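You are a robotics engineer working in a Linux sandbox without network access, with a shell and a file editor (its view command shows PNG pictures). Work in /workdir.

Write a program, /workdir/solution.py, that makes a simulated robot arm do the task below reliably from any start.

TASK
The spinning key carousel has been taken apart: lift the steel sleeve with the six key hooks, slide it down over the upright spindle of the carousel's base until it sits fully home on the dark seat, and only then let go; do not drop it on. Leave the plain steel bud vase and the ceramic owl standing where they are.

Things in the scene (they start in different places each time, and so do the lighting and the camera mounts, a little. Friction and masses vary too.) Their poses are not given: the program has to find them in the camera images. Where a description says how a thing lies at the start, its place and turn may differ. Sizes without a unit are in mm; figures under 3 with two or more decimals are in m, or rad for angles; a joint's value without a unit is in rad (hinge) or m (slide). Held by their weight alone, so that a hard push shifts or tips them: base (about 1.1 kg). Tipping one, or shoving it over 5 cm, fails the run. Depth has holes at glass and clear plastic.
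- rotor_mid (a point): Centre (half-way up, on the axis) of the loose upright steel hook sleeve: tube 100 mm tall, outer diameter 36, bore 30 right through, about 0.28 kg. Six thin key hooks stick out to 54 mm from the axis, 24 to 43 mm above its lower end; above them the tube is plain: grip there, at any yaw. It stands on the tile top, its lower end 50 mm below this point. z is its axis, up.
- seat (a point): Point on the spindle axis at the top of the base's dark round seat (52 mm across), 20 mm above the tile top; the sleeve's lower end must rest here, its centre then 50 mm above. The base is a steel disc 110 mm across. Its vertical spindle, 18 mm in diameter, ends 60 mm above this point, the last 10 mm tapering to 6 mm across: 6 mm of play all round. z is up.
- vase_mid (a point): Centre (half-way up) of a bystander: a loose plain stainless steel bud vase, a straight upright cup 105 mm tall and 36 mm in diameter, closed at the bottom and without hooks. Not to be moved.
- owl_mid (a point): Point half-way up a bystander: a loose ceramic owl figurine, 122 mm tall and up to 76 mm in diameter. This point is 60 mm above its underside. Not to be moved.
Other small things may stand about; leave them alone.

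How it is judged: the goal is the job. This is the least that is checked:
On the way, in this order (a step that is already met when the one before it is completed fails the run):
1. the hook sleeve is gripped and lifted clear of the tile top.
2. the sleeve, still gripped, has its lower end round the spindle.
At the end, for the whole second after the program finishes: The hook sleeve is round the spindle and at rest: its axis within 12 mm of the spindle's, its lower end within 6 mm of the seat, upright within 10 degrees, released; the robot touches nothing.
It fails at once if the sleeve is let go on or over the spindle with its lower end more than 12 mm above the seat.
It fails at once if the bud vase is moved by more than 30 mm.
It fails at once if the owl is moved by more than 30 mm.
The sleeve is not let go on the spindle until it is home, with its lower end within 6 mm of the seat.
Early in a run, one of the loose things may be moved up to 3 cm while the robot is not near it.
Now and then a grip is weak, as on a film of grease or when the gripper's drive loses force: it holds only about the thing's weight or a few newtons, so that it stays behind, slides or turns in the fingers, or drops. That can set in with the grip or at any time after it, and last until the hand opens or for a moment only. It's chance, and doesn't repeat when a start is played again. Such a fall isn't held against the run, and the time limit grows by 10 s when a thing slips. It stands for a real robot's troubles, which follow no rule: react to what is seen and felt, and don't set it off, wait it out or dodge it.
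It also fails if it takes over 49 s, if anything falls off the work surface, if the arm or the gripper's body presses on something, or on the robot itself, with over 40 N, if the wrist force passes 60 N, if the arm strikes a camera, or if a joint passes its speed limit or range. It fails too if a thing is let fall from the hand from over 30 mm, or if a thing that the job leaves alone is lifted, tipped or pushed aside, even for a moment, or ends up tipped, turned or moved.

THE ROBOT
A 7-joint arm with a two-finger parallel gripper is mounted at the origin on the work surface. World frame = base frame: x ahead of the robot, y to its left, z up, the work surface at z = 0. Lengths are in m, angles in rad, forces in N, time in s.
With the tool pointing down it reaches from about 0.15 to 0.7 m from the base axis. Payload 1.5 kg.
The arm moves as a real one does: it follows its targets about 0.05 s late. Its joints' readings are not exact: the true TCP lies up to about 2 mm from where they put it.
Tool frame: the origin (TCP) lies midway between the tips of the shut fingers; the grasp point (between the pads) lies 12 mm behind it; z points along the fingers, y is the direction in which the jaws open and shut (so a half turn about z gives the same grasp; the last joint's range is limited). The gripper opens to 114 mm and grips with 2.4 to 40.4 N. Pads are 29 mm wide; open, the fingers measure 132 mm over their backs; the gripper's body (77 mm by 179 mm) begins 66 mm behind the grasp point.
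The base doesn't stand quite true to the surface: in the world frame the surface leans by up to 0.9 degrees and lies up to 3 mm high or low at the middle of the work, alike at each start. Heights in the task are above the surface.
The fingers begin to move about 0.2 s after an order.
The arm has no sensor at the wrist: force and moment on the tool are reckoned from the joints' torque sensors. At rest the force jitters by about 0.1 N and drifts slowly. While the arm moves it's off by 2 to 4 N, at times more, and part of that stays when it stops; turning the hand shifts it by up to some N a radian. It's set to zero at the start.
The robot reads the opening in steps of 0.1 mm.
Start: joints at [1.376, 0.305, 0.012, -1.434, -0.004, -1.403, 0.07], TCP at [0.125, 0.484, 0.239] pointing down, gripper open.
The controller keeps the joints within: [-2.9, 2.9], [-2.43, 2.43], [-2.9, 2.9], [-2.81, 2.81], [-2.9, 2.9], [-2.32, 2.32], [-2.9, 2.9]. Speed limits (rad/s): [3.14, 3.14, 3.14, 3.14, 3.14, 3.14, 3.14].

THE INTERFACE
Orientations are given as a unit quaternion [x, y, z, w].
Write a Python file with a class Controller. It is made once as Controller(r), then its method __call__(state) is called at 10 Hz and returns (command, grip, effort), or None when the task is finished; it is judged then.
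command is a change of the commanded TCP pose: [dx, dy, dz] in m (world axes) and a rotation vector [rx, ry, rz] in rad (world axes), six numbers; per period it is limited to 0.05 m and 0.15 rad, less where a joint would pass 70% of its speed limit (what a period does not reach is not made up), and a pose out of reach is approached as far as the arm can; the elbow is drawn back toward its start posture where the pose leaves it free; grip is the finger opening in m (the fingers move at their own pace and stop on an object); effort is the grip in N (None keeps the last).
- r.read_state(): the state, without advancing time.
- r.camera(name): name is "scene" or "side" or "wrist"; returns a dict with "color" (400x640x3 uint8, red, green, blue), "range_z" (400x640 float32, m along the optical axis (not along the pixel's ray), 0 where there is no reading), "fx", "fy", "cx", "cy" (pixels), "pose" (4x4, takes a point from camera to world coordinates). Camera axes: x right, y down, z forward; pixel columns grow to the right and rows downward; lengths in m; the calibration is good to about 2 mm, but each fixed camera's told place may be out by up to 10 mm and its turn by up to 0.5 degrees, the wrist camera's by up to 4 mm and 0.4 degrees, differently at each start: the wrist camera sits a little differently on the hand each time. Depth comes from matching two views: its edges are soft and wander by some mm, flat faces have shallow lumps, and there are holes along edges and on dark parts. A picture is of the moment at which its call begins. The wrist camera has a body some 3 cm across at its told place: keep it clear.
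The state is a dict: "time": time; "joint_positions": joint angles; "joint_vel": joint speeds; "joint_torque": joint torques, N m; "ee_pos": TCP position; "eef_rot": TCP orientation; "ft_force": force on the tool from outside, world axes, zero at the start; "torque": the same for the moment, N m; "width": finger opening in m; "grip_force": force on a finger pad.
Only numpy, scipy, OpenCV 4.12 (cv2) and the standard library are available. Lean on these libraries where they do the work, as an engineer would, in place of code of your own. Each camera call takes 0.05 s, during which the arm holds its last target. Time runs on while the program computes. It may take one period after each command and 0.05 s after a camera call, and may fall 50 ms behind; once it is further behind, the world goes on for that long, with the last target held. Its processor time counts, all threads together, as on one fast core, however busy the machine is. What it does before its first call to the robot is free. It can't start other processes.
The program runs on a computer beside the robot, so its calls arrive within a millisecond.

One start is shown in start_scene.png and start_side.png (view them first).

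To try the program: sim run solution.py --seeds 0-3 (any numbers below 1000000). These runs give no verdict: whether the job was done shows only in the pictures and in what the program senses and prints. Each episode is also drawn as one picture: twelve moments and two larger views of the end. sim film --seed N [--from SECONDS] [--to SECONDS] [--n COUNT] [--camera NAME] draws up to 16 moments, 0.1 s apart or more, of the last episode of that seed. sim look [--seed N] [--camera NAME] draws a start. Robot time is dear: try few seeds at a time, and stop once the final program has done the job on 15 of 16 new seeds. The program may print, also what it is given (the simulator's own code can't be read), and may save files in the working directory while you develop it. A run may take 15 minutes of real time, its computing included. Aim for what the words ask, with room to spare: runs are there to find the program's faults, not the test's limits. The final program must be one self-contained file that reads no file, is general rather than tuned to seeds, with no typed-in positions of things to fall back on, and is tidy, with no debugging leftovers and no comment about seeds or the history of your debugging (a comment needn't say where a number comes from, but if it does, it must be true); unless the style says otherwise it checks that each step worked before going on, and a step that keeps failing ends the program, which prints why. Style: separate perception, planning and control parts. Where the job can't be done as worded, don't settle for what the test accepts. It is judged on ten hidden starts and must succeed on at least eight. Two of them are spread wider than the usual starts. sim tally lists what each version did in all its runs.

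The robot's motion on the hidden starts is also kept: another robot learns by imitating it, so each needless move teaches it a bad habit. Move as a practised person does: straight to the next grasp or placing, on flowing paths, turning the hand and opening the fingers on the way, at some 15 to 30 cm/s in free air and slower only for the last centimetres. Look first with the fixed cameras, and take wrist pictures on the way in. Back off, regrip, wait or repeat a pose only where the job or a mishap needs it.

View /workdir/start_scene.png

View /workdir/start_side.png

```bash
cd /workdir; ls -la; sim --help; sim run --help; sim look --help; sim film --help; nproc; python3 -c "import numpy, scipy, cv2; print(numpy.__version__, scipy.__version__, cv2.__version__)"; python3 -c "import matplotlib"
```

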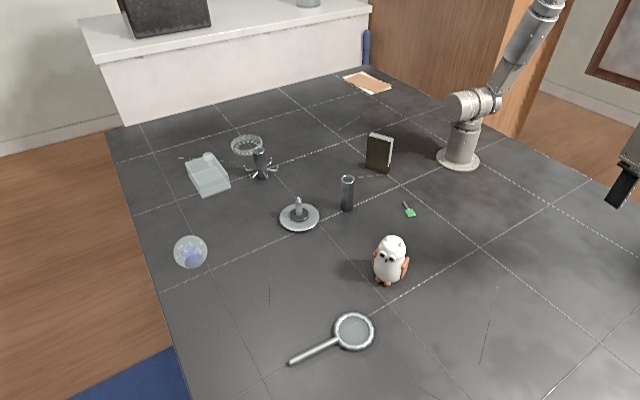

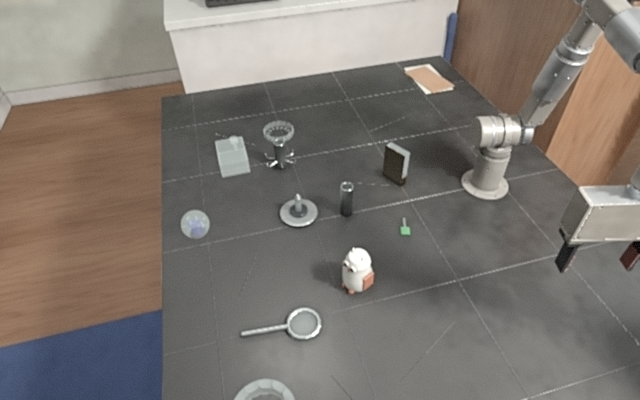

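```text
total 656
drwxr-xr-x  3 agent agent   4096 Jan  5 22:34 .
drwxr-xr-x 23 root  root    4096 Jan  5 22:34 ..
drwxr-xr-x  2 agent agent   4096 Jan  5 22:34 pics
-rw-r--r--  1 agent agent 327873 Jan  1  1970 start_scene.png
-rw-r--r--  1 agent agent 326802 Jan  1  1970 start_side.png
usage: sim [-h] {run,look,film,tally} ...

positional arguments:
  {run,look,film,tally}

options:
  -h, --help            show this help message and exit
usage: sim run [-h] [--seeds SEEDS] [--film] program

positional arguments:
  program

options:
  -h, --help     show this help message and exit
  --seeds SEEDS
  --film
usage: sim look [-h] [--seed SEED] [--camera CAMERA]

options:
  -h, --help       show this help message and exit
  --seed SEED
  --camera CAMERA
usage: sim film [-h] [--seed SEED] [--from START] [--to STOP] [--n N]
                [--camera CAMERA]

options:
  -h, --help       show this help message and exit
  --seed SEED
  --from START
  --to STOP
  --n N
  --camera CAMERA
4
2.3.5 1.16.1 4.12.0
Traceback (most recent call last):
  File "<string>", line 1, in <module>
    import matplotlib
ModuleNotFoundError: No module named 'matplotlib'
```

```bash
cd /workdir; mkdir -p data; cat > dump.py <<'E'
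import numpy as np, pickle, time, os
class Controller:
    def __init__(s, r):
        s.r=r
    def __call__(s, st):
        d={n:s.r.camera(n) for n in ("scene","side","wrist")}
        d['scene2']=s.r.camera('scene')
        d['state']=st
        k=len([f for f in os.listdir('/workdir/data') if f.startswith('start')])
        pickle.dump(d,open('/workdir/data/start_%d.pkl'%int(abs(d['scene']['pose'][0,3])*1e6),'wb'))
        np.set_printoptions(precision=4,suppress=True)
        print(st)
        for n in ("scene","side","wrist"): print(n,d[n]['fx'],d[n]['fy'],d[n]['cx'],d[n]['cy'],'\n',d[n]['pose'])
        return None
E
time sim run dump.py --seeds 0-5; ls data pics
```

```text
seed 0: ran (1.5 s)
  peaks (forces smoothed over 0.04 s; joint_speed as a share of its limit): {'wrist_N': 0.15, 'joint_speed': 0.01}
  printed:
    {'time': 0.0, 'joint_positions': array([ 1.3774,  0.3049,  0.0146, -1.4387,  0.0012, -1.4036,  0.0679]), 'joint_vel': array([ 0.0048, -0.0011, -0.0009, -0.0001,  0.0011,  0.002 ,  0.0007]), 'joint_torque': array([ -0.1006, -19.675 ,  -0.5098,   8.3093,  -0.4212,  -0.1141,
             0.0206]), 'ee_pos': array([0.1212, 0.483 , 0.2365]), 'eef_rot': array([ 0.789 ,  0.6144, -0.0039, -0.0002]), 'ft_force': array([0., 0., 0.]), 'torque': array([-0.004 , -0.0026, -0.006 ]), 'grip_force': 0.0, 'width': 0.11424}
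    scene 357.0685661141012 357.0685661141012 325.433174689321 201.06224542273853 
     [[-0.857   0.3417 -0.3857  0.8793]
     [ 0.5152  0.581  -0.63    0.6184]
     [ 0.0088 -0.7387 -0.674   0.7027]
     [ 0.      0.      0.      1.    ]]
    side 426.6703231306509 426.6703231306509 322.62379620424855 201.16455359782935 
     [[-0.974   0.1411 -0.177   0.7352]
     [ 0.2253  0.679  -0.6987  0.8086]
     [ 0.0215 -0.7205 -0.6931  0.8619]
     [ 0.      0.      0.      1.    ]]
    wrist 351.8989445889201 351.8989445889201 314.86570284628687 197.21283634278254 
     [[ 0.9698 -0.2325 -0.0739  0.1299]
     [-0.2439 -0.9301 -0.2746  0.5641]
     [-0.0049  0.2844 -0.9587  0.4013]
     [ 0.      0.      0.      1.    ]]
seed 1: ran (1.5 s)
  peaks (forces smoothed over 0.04 s; joint_speed as a share of its limit): {'wrist_N': 0.15, 'joint_speed': 0.01}
  printed:
    {'time': 0.0, 'joint_positions': array([ 1.3774,  0.3049,  0.0146, -1.4387,  0.0012, -1.4035,  0.0679]), 'joint_vel': array([ 0.005 , -0.0007,  0.0015,  0.0009,  0.0012,  0.0011,  0.001 ]), 'joint_torque': array([ -0.0976, -19.6527,  -0.499 ,   8.3359,  -0.4014,  -0.1055,
             0.0202]), 'ee_pos': array([0.1212, 0.483 , 0.2365]), 'eef_rot': array([ 0.789 ,  0.6144, -0.0039, -0.0002]), 'ft_force': array([0., 0., 0.]), 'torque': array([ 0.006 , -0.0137,  0.004 ]), 'grip_force': 0.0, 'width': 0.11424}
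    scene 357.0685661141012 357.0685661141012 325.433174689321 201.06224542273853 
     [[-0.8439  0.3569 -0.4006  0.8836]
     [ 0.5366  0.5662 -0.6257  0.5976]
     [ 0.0035 -0.743  -0.6693  0.6607]
     [ 0.      0.      0.      1.    ]]
    side 426.6703231306509 426.6703231306509 322.62379620424855 201.16455359782935 
     [[-0.9655  0.1898 -0.1784  0.735 ]
     [ 0.2602  0.6705 -0.6948  0.8227]
     [-0.0123 -0.7172 -0.6968  0.8766]
     [ 0.      0.      0.      1.    ]]
    wrist 351.8989445889201 351.8989445889201 314.86570284628687 197.21283634278254 
     [[ 0.9698 -0.2325 -0.0739  0.1299]
     [-0.2439 -0.9301 -0.2746  0.5641]
     [-0.0049  0.2844 -0.9587  0.4013]
     [ 0.      0.      0.      1.    ]]
seed 2: ran (1.5 s)
  peaks (forces smoothed over 0.04 s; joint_speed as a share of its limit): {'wrist_N': 0.15, 'joint_speed': 0.01}
  printed:
    {'time': 0.0, 'joint_positions': array([ 1.3774,  0.3049,  0.0146, -1.4387,  0.0012, -1.4035,  0.0679]), 'joint_vel': array([ 0.0068, -0.0002,  0.0009, -0.001 ,  0.0011,  0.0005,  0.0007]), 'joint_torque': array([ -0.101 , -19.6732,  -0.5324,   8.3091,  -0.4151,  -0.1126,
            -0.0035]), 'ee_pos': array([0.1212, 0.483 , 0.2365]), 'eef_rot': array([ 0.789 ,  0.6144, -0.0039, -0.0002]), 'ft_force': array([0., 0., 0.]), 'torque': array([ 0.0015,  0.0078, -0.0043]), 'grip_force': 0.0, 'width': 0.11424}
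    scene 357.0685661141012 357.0685661141012 325.433174689321 201.06224542273853 
     [[-0.8502  0.3603 -0.3838  0.8973]
     [ 0.5261  0.5536 -0.6456  0.6275]
     [-0.0201 -0.7508 -0.6602  0.6842]
     [ 0.      0.      0.      1.    ]]
    side 426.6703231306509 426.6703231306509 322.62379620424855 201.16455359782935 
     [[-0.9779  0.1445 -0.1509  0.7325]
     [ 0.2089  0.6884 -0.6946  0.8294]
     [ 0.0035 -0.7108 -0.7034  0.899 ]
     [ 0.      0.      0.      1.    ]]
    wrist 351.8989445889201 351.8989445889201 314.86570284628687 197.21283634278254 
     [[ 0.9698 -0.2325 -0.0739  0.1299]
     [-0.2439 -0.9301 -0.2746  0.5641]
     [-0.0049  0.2844 -0.9587  0.4013]
     [ 0.      0.      0.      1.    ]]
seed 3: ran (1.5 s)
  peaks (forces smoothed over 0.04 s; joint_speed as a share of its limit): {'wrist_N': 0.15, 'joint_speed': 0.01}
  printed:
    {'time': 0.0, 'joint_positions': array([ 1.3774,  0.3049,  0.0146, -1.4387,  0.0012, -1.4035,  0.0679]), 'joint_vel': array([ 0.0061,  0.0001, -0.0001, -0.0007,  0.0005, -0.0005,  0.0005]), 'joint_torque': array([ -0.0784, -19.6637,  -0.5207,   8.2887,  -0.4157,  -0.0996,
             0.0249]), 'ee_pos': array([0.1212, 0.483 , 0.2365]), 'eef_rot': array([ 0.789 ,  0.6144, -0.0039, -0.0002]), 'ft_force': array([0., 0., 0.]), 'torque': array([-0.004 , -0.0055, -0.0084]), 'grip_force': 0.0, 'width': 0.11424}
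    scene 357.0685661141012 357.0685661141012 325.433174689321 201.06224542273853 
     [[-0.8507  0.3561 -0.3866  0.8978]
     [ 0.5255  0.5625 -0.6383  0.613 ]
     [-0.0098 -0.7462 -0.6657  0.686 ]
     [ 0.      0.      0.      1.    ]]
    side 426.6703231306509 426.6703231306509 322.62379620424855 201.16455359782935 
     [[-0.9747  0.1455 -0.1698  0.7147]
     [ 0.2235  0.655  -0.7218  0.8363]
     [ 0.0062 -0.7415 -0.6709  0.8642]
     [ 0.      0.      0.      1.    ]]
    wrist 351.8989445889201 351.8989445889201 314.86570284628687 197.21283634278254 
     [[ 0.9698 -0.2325 -0.0739  0.1299]
     [-0.2439 -0.9301 -0.2746  0.5641]
     [-0.0049  0.2844 -0.9587  0.4013]
     [ 0.      0.      0.      1.    ]]
seed 4: ran (1.5 s)
  peaks (forces smoothed over 0.04 s; joint_speed as a share of its limit): {'wrist_N': 0.15, 'joint_speed': 0.01}
  printed:
    {'time': 0.0, 'joint_positions': array([ 1.3774,  0.3049,  0.0146, -1.4387,  0.0012, -1.4035,  0.0679]), 'joint_vel': array([ 0.0056, -0.0012, -0.0004,  0.0002,  0.0009, -0.    ,  0.0005]), 'joint_torque': array([ -0.093 , -19.6912,  -0.5289,   8.3132,  -0.4259,  -0.0832,
            -0.0089]), 'ee_pos': array([0.1212, 0.483 , 0.2365]), 'eef_rot': array([ 0.789 ,  0.6144, -0.0039, -0.0002]), 'ft_force': array([0., 0., 0.]), 'torque': array([ 0.0157, -0.0113,  0.0168]), 'grip_force': 0.0, 'width': 0.11424}
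    scene 357.0685661141012 357.0685661141012 325.433174689321 201.06224542273853 
     [[-0.8364  0.3617 -0.4119  0.895 ]
     [ 0.5481  0.5428 -0.6364  0.6369]
     [-0.0066 -0.758  -0.6522  0.6887]
     [ 0.      0.      0.      1.    ]]
    side 426.6703231306509 426.6703231306509 322.62379620424855 201.16455359782935 
     [[-0.96    0.1889 -0.2067  0.7505]
     [ 0.2799  0.6739 -0.6838  0.7944]
     [ 0.0101 -0.7143 -0.6998  0.8916]
     [ 0.      0.      0.      1.    ]]
    wrist 351.8989445889201 351.8989445889201 314.86570284628687 197.21283634278254 
     [[ 0.9698 -0.2325 -0.0739  0.1299]
     [-0.2439 -0.9301 -0.2746  0.5641]
     [-0.0049  0.2844 -0.9587  0.4013]
     [ 0.      0.      0.      1.    ]]
seed 5: ran (1.5 s)
  peaks (forces smoothed over 0.04 s; joint_speed as a share of its limit): {'wrist_N': 0.15, 'joint_speed': 0.01}
  printed:
    {'time': 0.0, 'joint_positions': array([ 1.3774,  0.3049,  0.0146, -1.4387,  0.0012, -1.4035,  0.0679]), 'joint_vel': array([ 0.0054, -0.0017,  0.0005, -0.0002,  0.001 , -0.0013, -0.0002]), 'joint_torque': array([ -0.0837, -19.6967,  -0.5084,   8.2785,  -0.4299,  -0.1181,
             0.0297]), 'ee_pos': array([0.1212, 0.483 , 0.2365]), 'eef_rot': array([ 0.789 ,  0.6144, -0.0039, -0.0002]), 'ft_force': array([0., 0., 0.]), 'torque': array([-0.0013,  0.0035,  0.0057]), 'grip_force': 0.0, 'width': 0.11424}
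    scene 357.0685661141012 357.0685661141012 325.433174689321 201.06224542273853 
     [[-0.8735  0.3103 -0.3751  0.8875]
     [ 0.4865  0.584  -0.6498  0.6085]
     [ 0.0175 -0.7501 -0.6611  0.6869]
     [ 0.      0.      0.      1.    ]]
    side 426.6703231306509 426.6703231306509 322.62379620424855 201.16455359782935 
     [[-0.9693  0.1811 -0.1661  0.7159]
     [ 0.2452  0.6664 -0.7041  0.8191]
     [-0.0168 -0.7232 -0.6904  0.8844]
     [ 0.      0.      0.      1.    ]]
    wrist 351.8989445889201 351.8989445889201 314.86570284628687 197.21283634278254 
     [[ 0.9698 -0.2325 -0.0739  0.1299]
     [-0.2439 -0.9301 -0.2746  0.5641]
     [-0.0049  0.2844 -0.9587  0.4013]
     [ 0.      0.      0.      1.    ]]
6 run
data:
start_879340.pkl
start_883616.pkl
start_887488.pkl
start_894955.pkl
start_897259.pkl
start_897794.pkl

pics:

real	0m7.299s
user	0m0.019s
sys	0m0.005s
```

```bash
cd /workdir; i=0; for k in 879340 883616 897259 897794 894955 887488; do mv data/start_$k.pkl data/s$i.pkl; i=$((i+1)); done
cat > viz.py <<'E'
import numpy as np,cv2,pickle
def cloud(c):
    z=c['range_z'];v,u=np.mgrid[:400,:640]
    P=np.stack([(u-c['cx'])/c['fx']*z,(v-c['cy'])/c['fy']*z,z],-1)
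    return P@c['pose'][:3,:3].T+c['pose'][:3,3], z>0
def hmap(c,hi=.13):
    P,ok=cloud(c)
    im=cv2.applyColorMap(np.clip((P[...,2]+.02)/(hi+.02)*255,0,255).astype(np.uint8),cv2.COLORMAP_TURBO); im[~ok]=0
    return im
E
python3 - <<'E'
from viz import *
rows=[]
for i in range(6):
    d=pickle.load(open(f'data/s{i}.pkl','rb'))
    rows.append(d['scene']['color'][...,::-1])
cv2.imwrite('a.png',np.vstack([np.hstack(rows[:3]),np.hstack(rows[3:])]))
rows=[]
for i in (0,1):
    d=pickle.load(open(f'data/s{i}.pkl','rb'))
    for n in ('scene','side'):
        rows.append(np.hstack([cv2.resize(x[110:300,170:470],None,fx=3,fy=3,interpolation=0) for x in (d[n]['color'][...,::-1],hmap(d[n]))]))
cv2.imwrite('b.png',np.vstack(rows[:2]));cv2.imwrite('c.png',np.vstack(rows[2:]))
E
```

View /workdir/a.png

View /workdir/b.png

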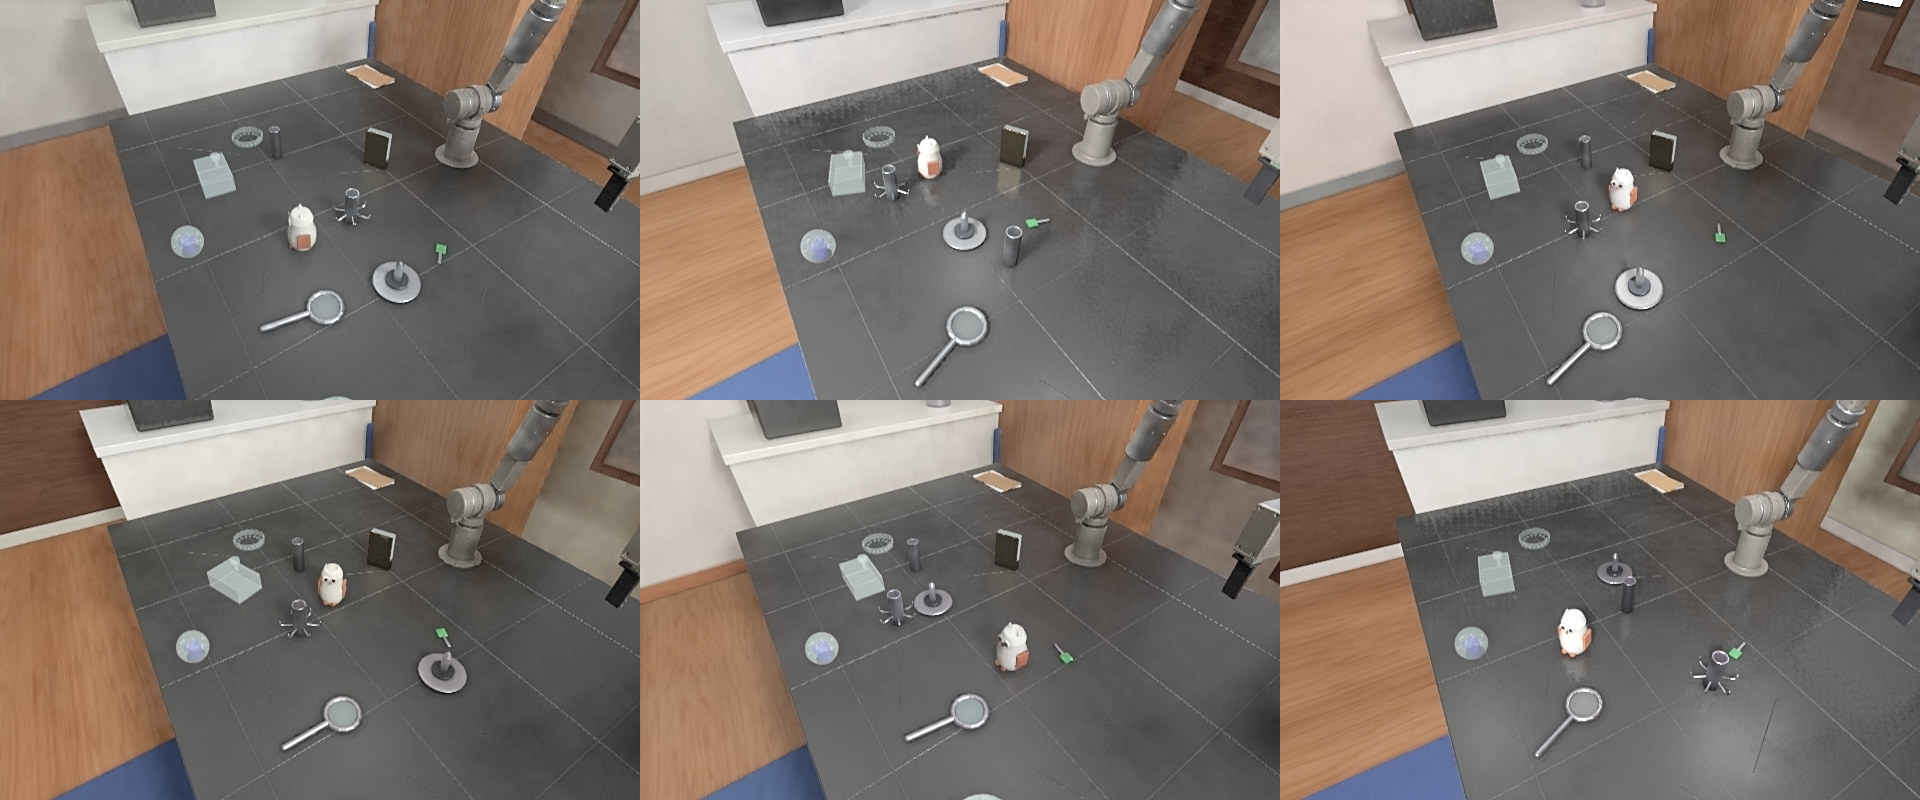

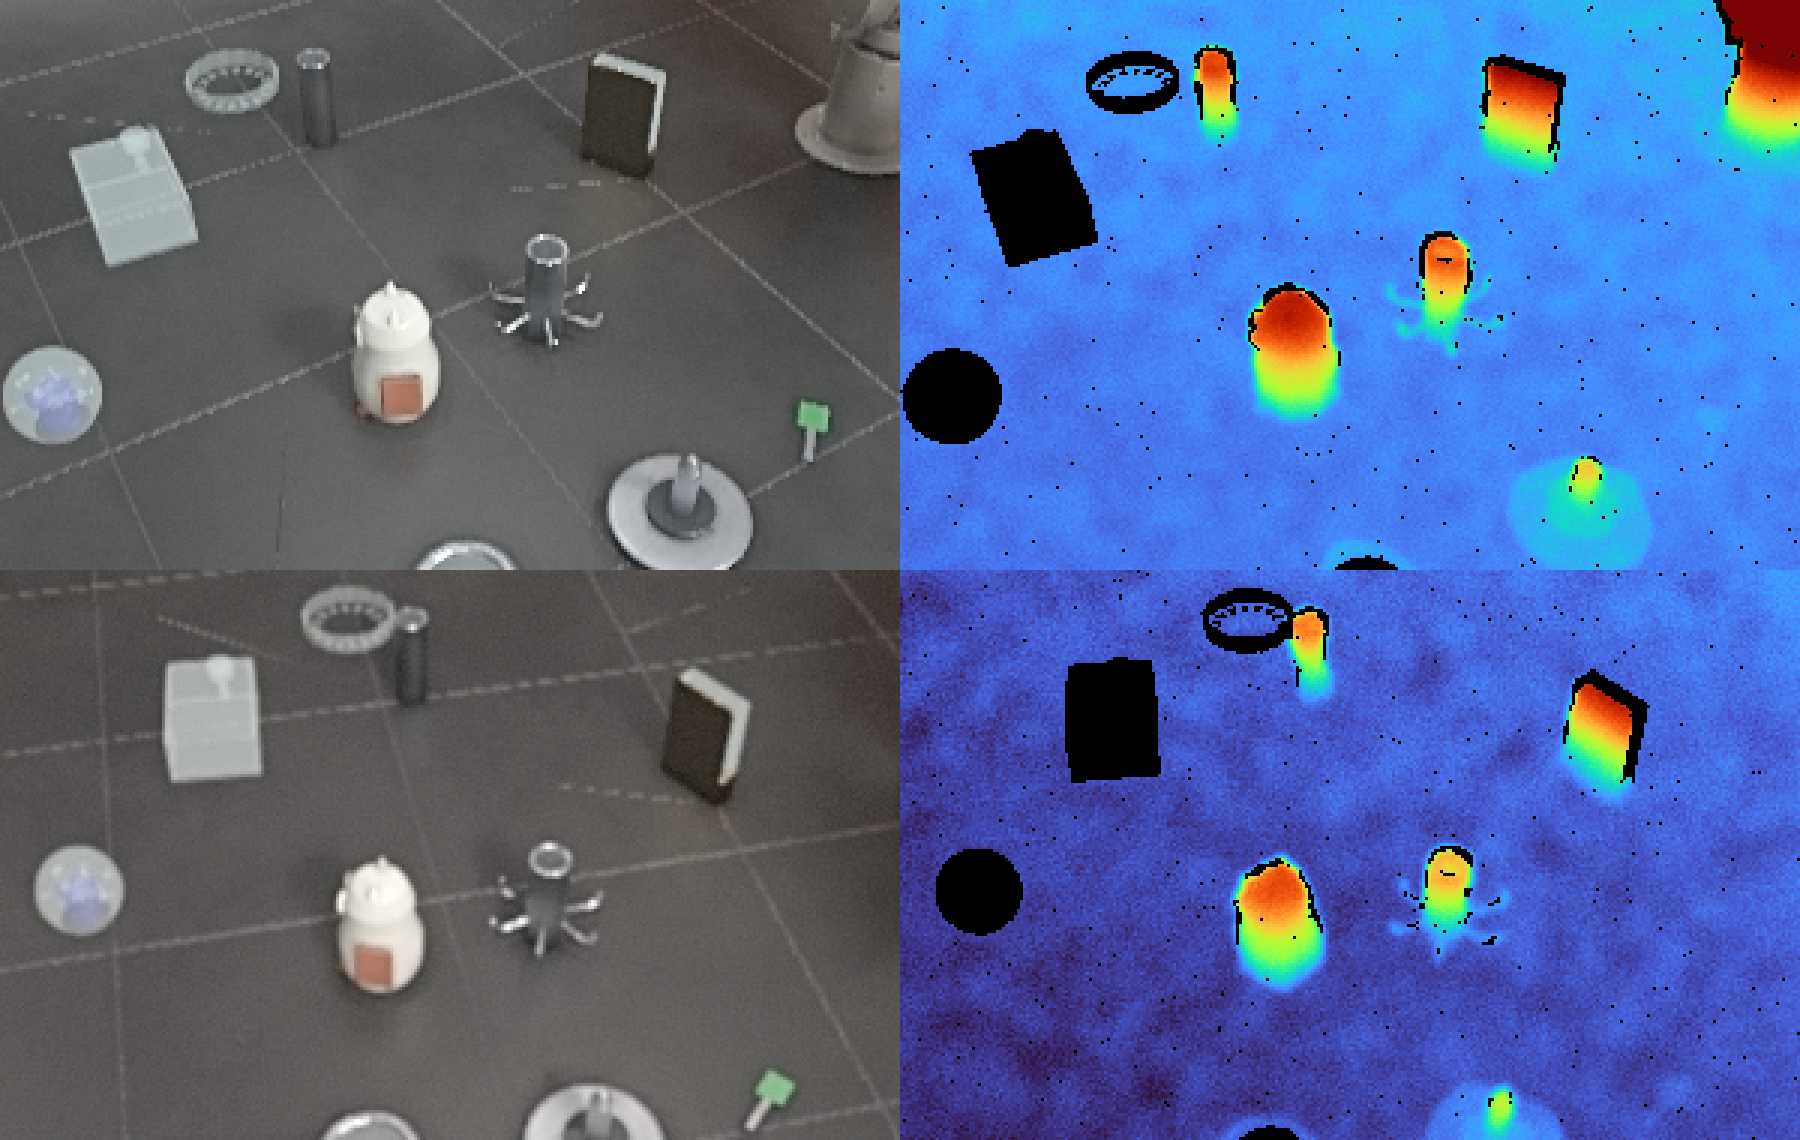

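```bash
cd /workdir; cat > t1.py <<'E'
from viz import *
from scipy.spatial.transform import Rotation as R
from scipy import ndimage as ni
np.set_printoptions(precision=4,suppress=True,linewidth=160)
ims=[]
for i in range(6):
    d=pickle.load(open(f'data/s{i}.pkl','rb'))
    if i==0:
        T=np.eye(4);T[:3,:3]=R.from_quat(d['state']['eef_rot']).as_matrix();T[:3,3]=d['state']['ee_pos']
        print(np.linalg.inv(T)@d['wrist']['pose'])
        cv2.imwrite('a.png',np.hstack([d['wrist']['color'][...,::-1],hmap(d['wrist'],.02)]))
        df=(d['scene']['range_z']-d['scene2']['range_z'])[250:350,400:600];print(np.percentile(df,[16,50,84]), np.std(cv2.medianBlur(df,5)))
    row=[]
    for n in ('scene','side','wrist'):
        P,ok=cloud(d[n]);P=P[ok];r=np.hypot(P[:,0],P[:,1]);P=P[(r<.75)&(r>.13)&(P[:,0]>0)]
        m=abs(P[:,2])<.03;A=np.c_[P[:,:2],np.ones(len(P))]
        for th in(.01,.005,.004):
            c=np.linalg.lstsq(A[m],P[m,2],rcond=None)[0];h=P[:,2]-A@c;m=abs(h)<th
        print(i,n,c,c@[.45,0,1],h[m].std())
        if n=='wrist':continue
        k=(h<.16)&(abs(P[:,1])<.4);Q=P[k];h=h[k]
        G=np.zeros((300,320));ij=((Q[:,:2]+[0,.4])/.0025).astype(int);np.maximum.at(G,(ij[:,0],ij[:,1]),h+.01)
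        row.append(cv2.applyColorMap(np.clip(G/.14*255,0,255).astype(np.uint8),cv2.COLORMAP_TURBO))
        L,N=ni.label(ni.binary_dilation(G>.065,iterations=3));l=L[ij[:,0],ij[:,1]]
        for j in range(1,N+1):
            s=(l==j)&(h>.055)
            if s.sum()>5: print('   ',s.sum(),Q[s,:2].mean(0),np.percentile(h[s],[97]),np.sqrt(np.linalg.eigvalsh(np.cov(Q[s,:2].T))))
    ims.append(np.hstack(row))
cv2.imwrite('b.png',cv2.resize(np.vstack([np.hstack(ims[k:k+2]) for k in(0,2,4)]),None,fx=1.5,fy=1.5,interpolation=0))
E
python3 t1.py
```

View /workdir/a.png

View /workdir/b.png

```text
[[ 0.0013 -0.9604 -0.2787  0.0798]
 [ 1.      0.0011  0.0007 -0.0124]
 [-0.0003 -0.2787  0.9604 -0.1652]
 [ 0.      0.      0.      1.    ]]
[-0.0024 -0.0001  0.0021] 0.0011359261
0 scene [-0.0112 -0.0064  0.0112] 0.006158574612707169 0.001668207580859735
    429 [ 0.2639 -0.0909] [0.1202] [0.0053 0.0214]
    265 [0.4668 0.0719] [0.0957] [0.0097 0.0149]
    54 [0.49  0.292] [0.0753] [0.004  0.0063]
    172 [ 0.5102 -0.2983] [0.1012] [0.0085 0.0163]
    710 [0.6217 0.0859] [0.1151] [0.0147 0.0159]
0 side [-0.013  -0.0093 -0.0009] -0.006756781979055031 0.0018890240969050892
    6 [0.019  0.3895] [0.1324] [0.0009 0.0121]
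    374 [ 0.2675 -0.0907] [0.1204] [0.0042 0.0215]
    226 [0.4682 0.07  ] [0.0905] [0.0094 0.0152]
    49 [0.4891 0.2932] [0.0729] [0.0036 0.0063]
    154 [ 0.5166 -0.2998] [0.0989] [0.0085 0.0158]
    639 [0.6215 0.085 ] [0.1135] [0.0153 0.0176]
0 wrist [-0.012  -0.0166  0.0067] 0.0013164884305365302 0.000851206473993294
1 scene [-0.0039 -0.0084 -0.0069] -0.008690306559163379 0.0016280983054973797
    452 [ 0.2733 -0.0926] [0.1213] [0.0034 0.0209]
    468 [ 0.5141 -0.1787] [0.113] [0.0151 0.0199]
    325 [0.5112 0.2094] [0.1001] [0.0089 0.0145]
    44 [0.5544 0.0804] [0.0718] [0.0038 0.0073]
    223 [ 0.6477 -0.149 ] [0.0931] [0.0092 0.0185]
1 side [-0.0089 -0.0149  0.0028] -0.0012471460820067033 0.0019002947258458826
    12 [0.0352 0.351 ] [0.1291] [0.0035 0.018 ]
    381 [ 0.2699 -0.0926] [0.1206] [0.0031 0.021 ]
    435 [ 0.5031 -0.1765] [0.1157] [0.0149 0.019 ]
    238 [0.505  0.2079] [0.0946] [0.0083 0.0143]
    29 [0.5501 0.0788] [0.0722] [0.003 0.006]
    179 [ 0.6414 -0.1493] [0.0943] [0.0092 0.0159]
1 wrist [-0.0083 -0.0178  0.0064] 0.002640048177104503 0.0008460555150489977
2 scene [-0.0048 -0.0052 -0.007 ] -0.009190833169083002 0.0016735541031153859
    410 [ 0.2666 -0.0839] [0.121] [0.0032 0.0209]
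    504 [0.4693 0.0001] [0.1134] [0.0143 0.0161]
    162 [ 0.4538 -0.2308] [0.096] [0.0081 0.0188]
    219 [0.6121 0.0303] [0.0945] [0.0081 0.0153]
    54 [0.5934 0.2536] [0.0778] [0.0033 0.0054]
2 side [ 0.0022 -0.0093 -0.0096] -0.00859568713658165 0.001918462391568439
    358 [ 0.2826 -0.085 ] [0.1202] [0.0042 0.0226]
    480 [0.4816 0.0023] [0.113] [0.0127 0.016 ]
    161 [ 0.4728 -0.2364] [0.0973] [0.0091 0.0195]
    46 [0.6087 0.2523] [0.0759] [0.004  0.0055]
    169 [0.6275 0.0304] [0.0898] [0.008  0.0136]
2 wrist [-0.0033 -0.0172  0.006 ] 0.004535301398326238 0.0008452290083387288
3 scene [-0.0035 -0.0161 -0.0026] -0.004209751905444762 0.0016503189664280283
    435 [ 0.271  -0.0933] [0.122] [0.0041 0.0214]
    69 [0.4035 0.3173] [0.0766] [0.0042 0.0073]
    487 [ 0.4854 -0.0325] [0.1143] [0.0127 0.0155]
    179 [ 0.4929 -0.2173] [0.0986] [0.0086 0.0141]
    283 [0.619  0.0242] [0.0946] [0.0099 0.016 ]
3 side [-0.0036 -0.0217  0.0059] 0.004225174934997226 0.0019112916943168894
    374 [ 0.2704 -0.0883] [0.1227] [0.0054 0.0221]
    49 [0.4026 0.3213] [0.0759] [0.0036 0.0056]
    505 [ 0.4806 -0.0302] [0.1135] [0.0154 0.0174]
    152 [ 0.4907 -0.2143] [0.0961] [0.0081 0.0145]
    237 [0.6177 0.025 ] [0.0942] [0.0092 0.0166]
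3 wrist [-0.0098 -0.0179  0.0082] 0.0037380664584879056 0.000856774995502669
4 scene [-0.0091 -0.0121  0.0102] 0.006106867474132015 0.00167249623813149
    408 [ 0.268 -0.092] [0.1204] [0.004  0.0216]
    753 [0.5087 0.2309] [0.1129] [0.0151 0.0163]
    174 [ 0.5132 -0.2448] [0.0986] [0.0087 0.0144]
    29 [ 0.5509 -0.0712] [0.0706] [0.0035 0.008 ]
    223 [ 0.6656 -0.0559] [0.0957] [0.009  0.0131]
4 side [-0.0099 -0.0091 -0.0046] -0.009054822222579563 0.0019371515022282824
    8 [0.0345 0.3956] [0.151] [0.0011 0.0109]
    382 [ 0.2719 -0.0966] [0.1225] [0.0026 0.0214]
    721 [0.5047 0.2276] [0.1142] [0.0158 0.0173]
    141 [ 0.5184 -0.2548] [0.0972] [0.0085 0.0128]
    17 [ 0.5532 -0.0727] [0.0671] [0.0023 0.0056]
    227 [ 0.6675 -0.0663] [0.0928] [0.0096 0.0169]
4 wrist [-0.0082 -0.0184  0.0044] 0.0006907778124684697 0.0008543936474273894
5 scene [-0.0092 -0.0165  0.0089] 0.004795476802426655 0.0016437746263793234
    373 [0.4294 0.3049] [0.0936] [0.0094 0.0153]
    25 [ 0.4149 -0.1555] [0.0677] [0.003  0.0101]
    263 [0.4681 0.0015] [0.0984] [0.0093 0.0166]
    747 [0.6581 0.0658] [0.1147] [0.0152 0.0177]
5 side [-0.0033 -0.0091 -0.0001] -0.0015488655661902036 0.0019226035056198862
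    316 [0.4233 0.3061] [0.0913] [0.0096 0.014 ]
    15 [ 0.4142 -0.1573] [0.0683] [0.0032 0.0053]
    207 [0.4626 0.001 ] [0.0983] [0.0083 0.017 ]
    563 [0.6512 0.0689] [0.113] [0.0144 0.0161]
5 wrist [-0.0057 -0.0166  0.0039] 0.0013074693923948557 0.0008576661157203505
```

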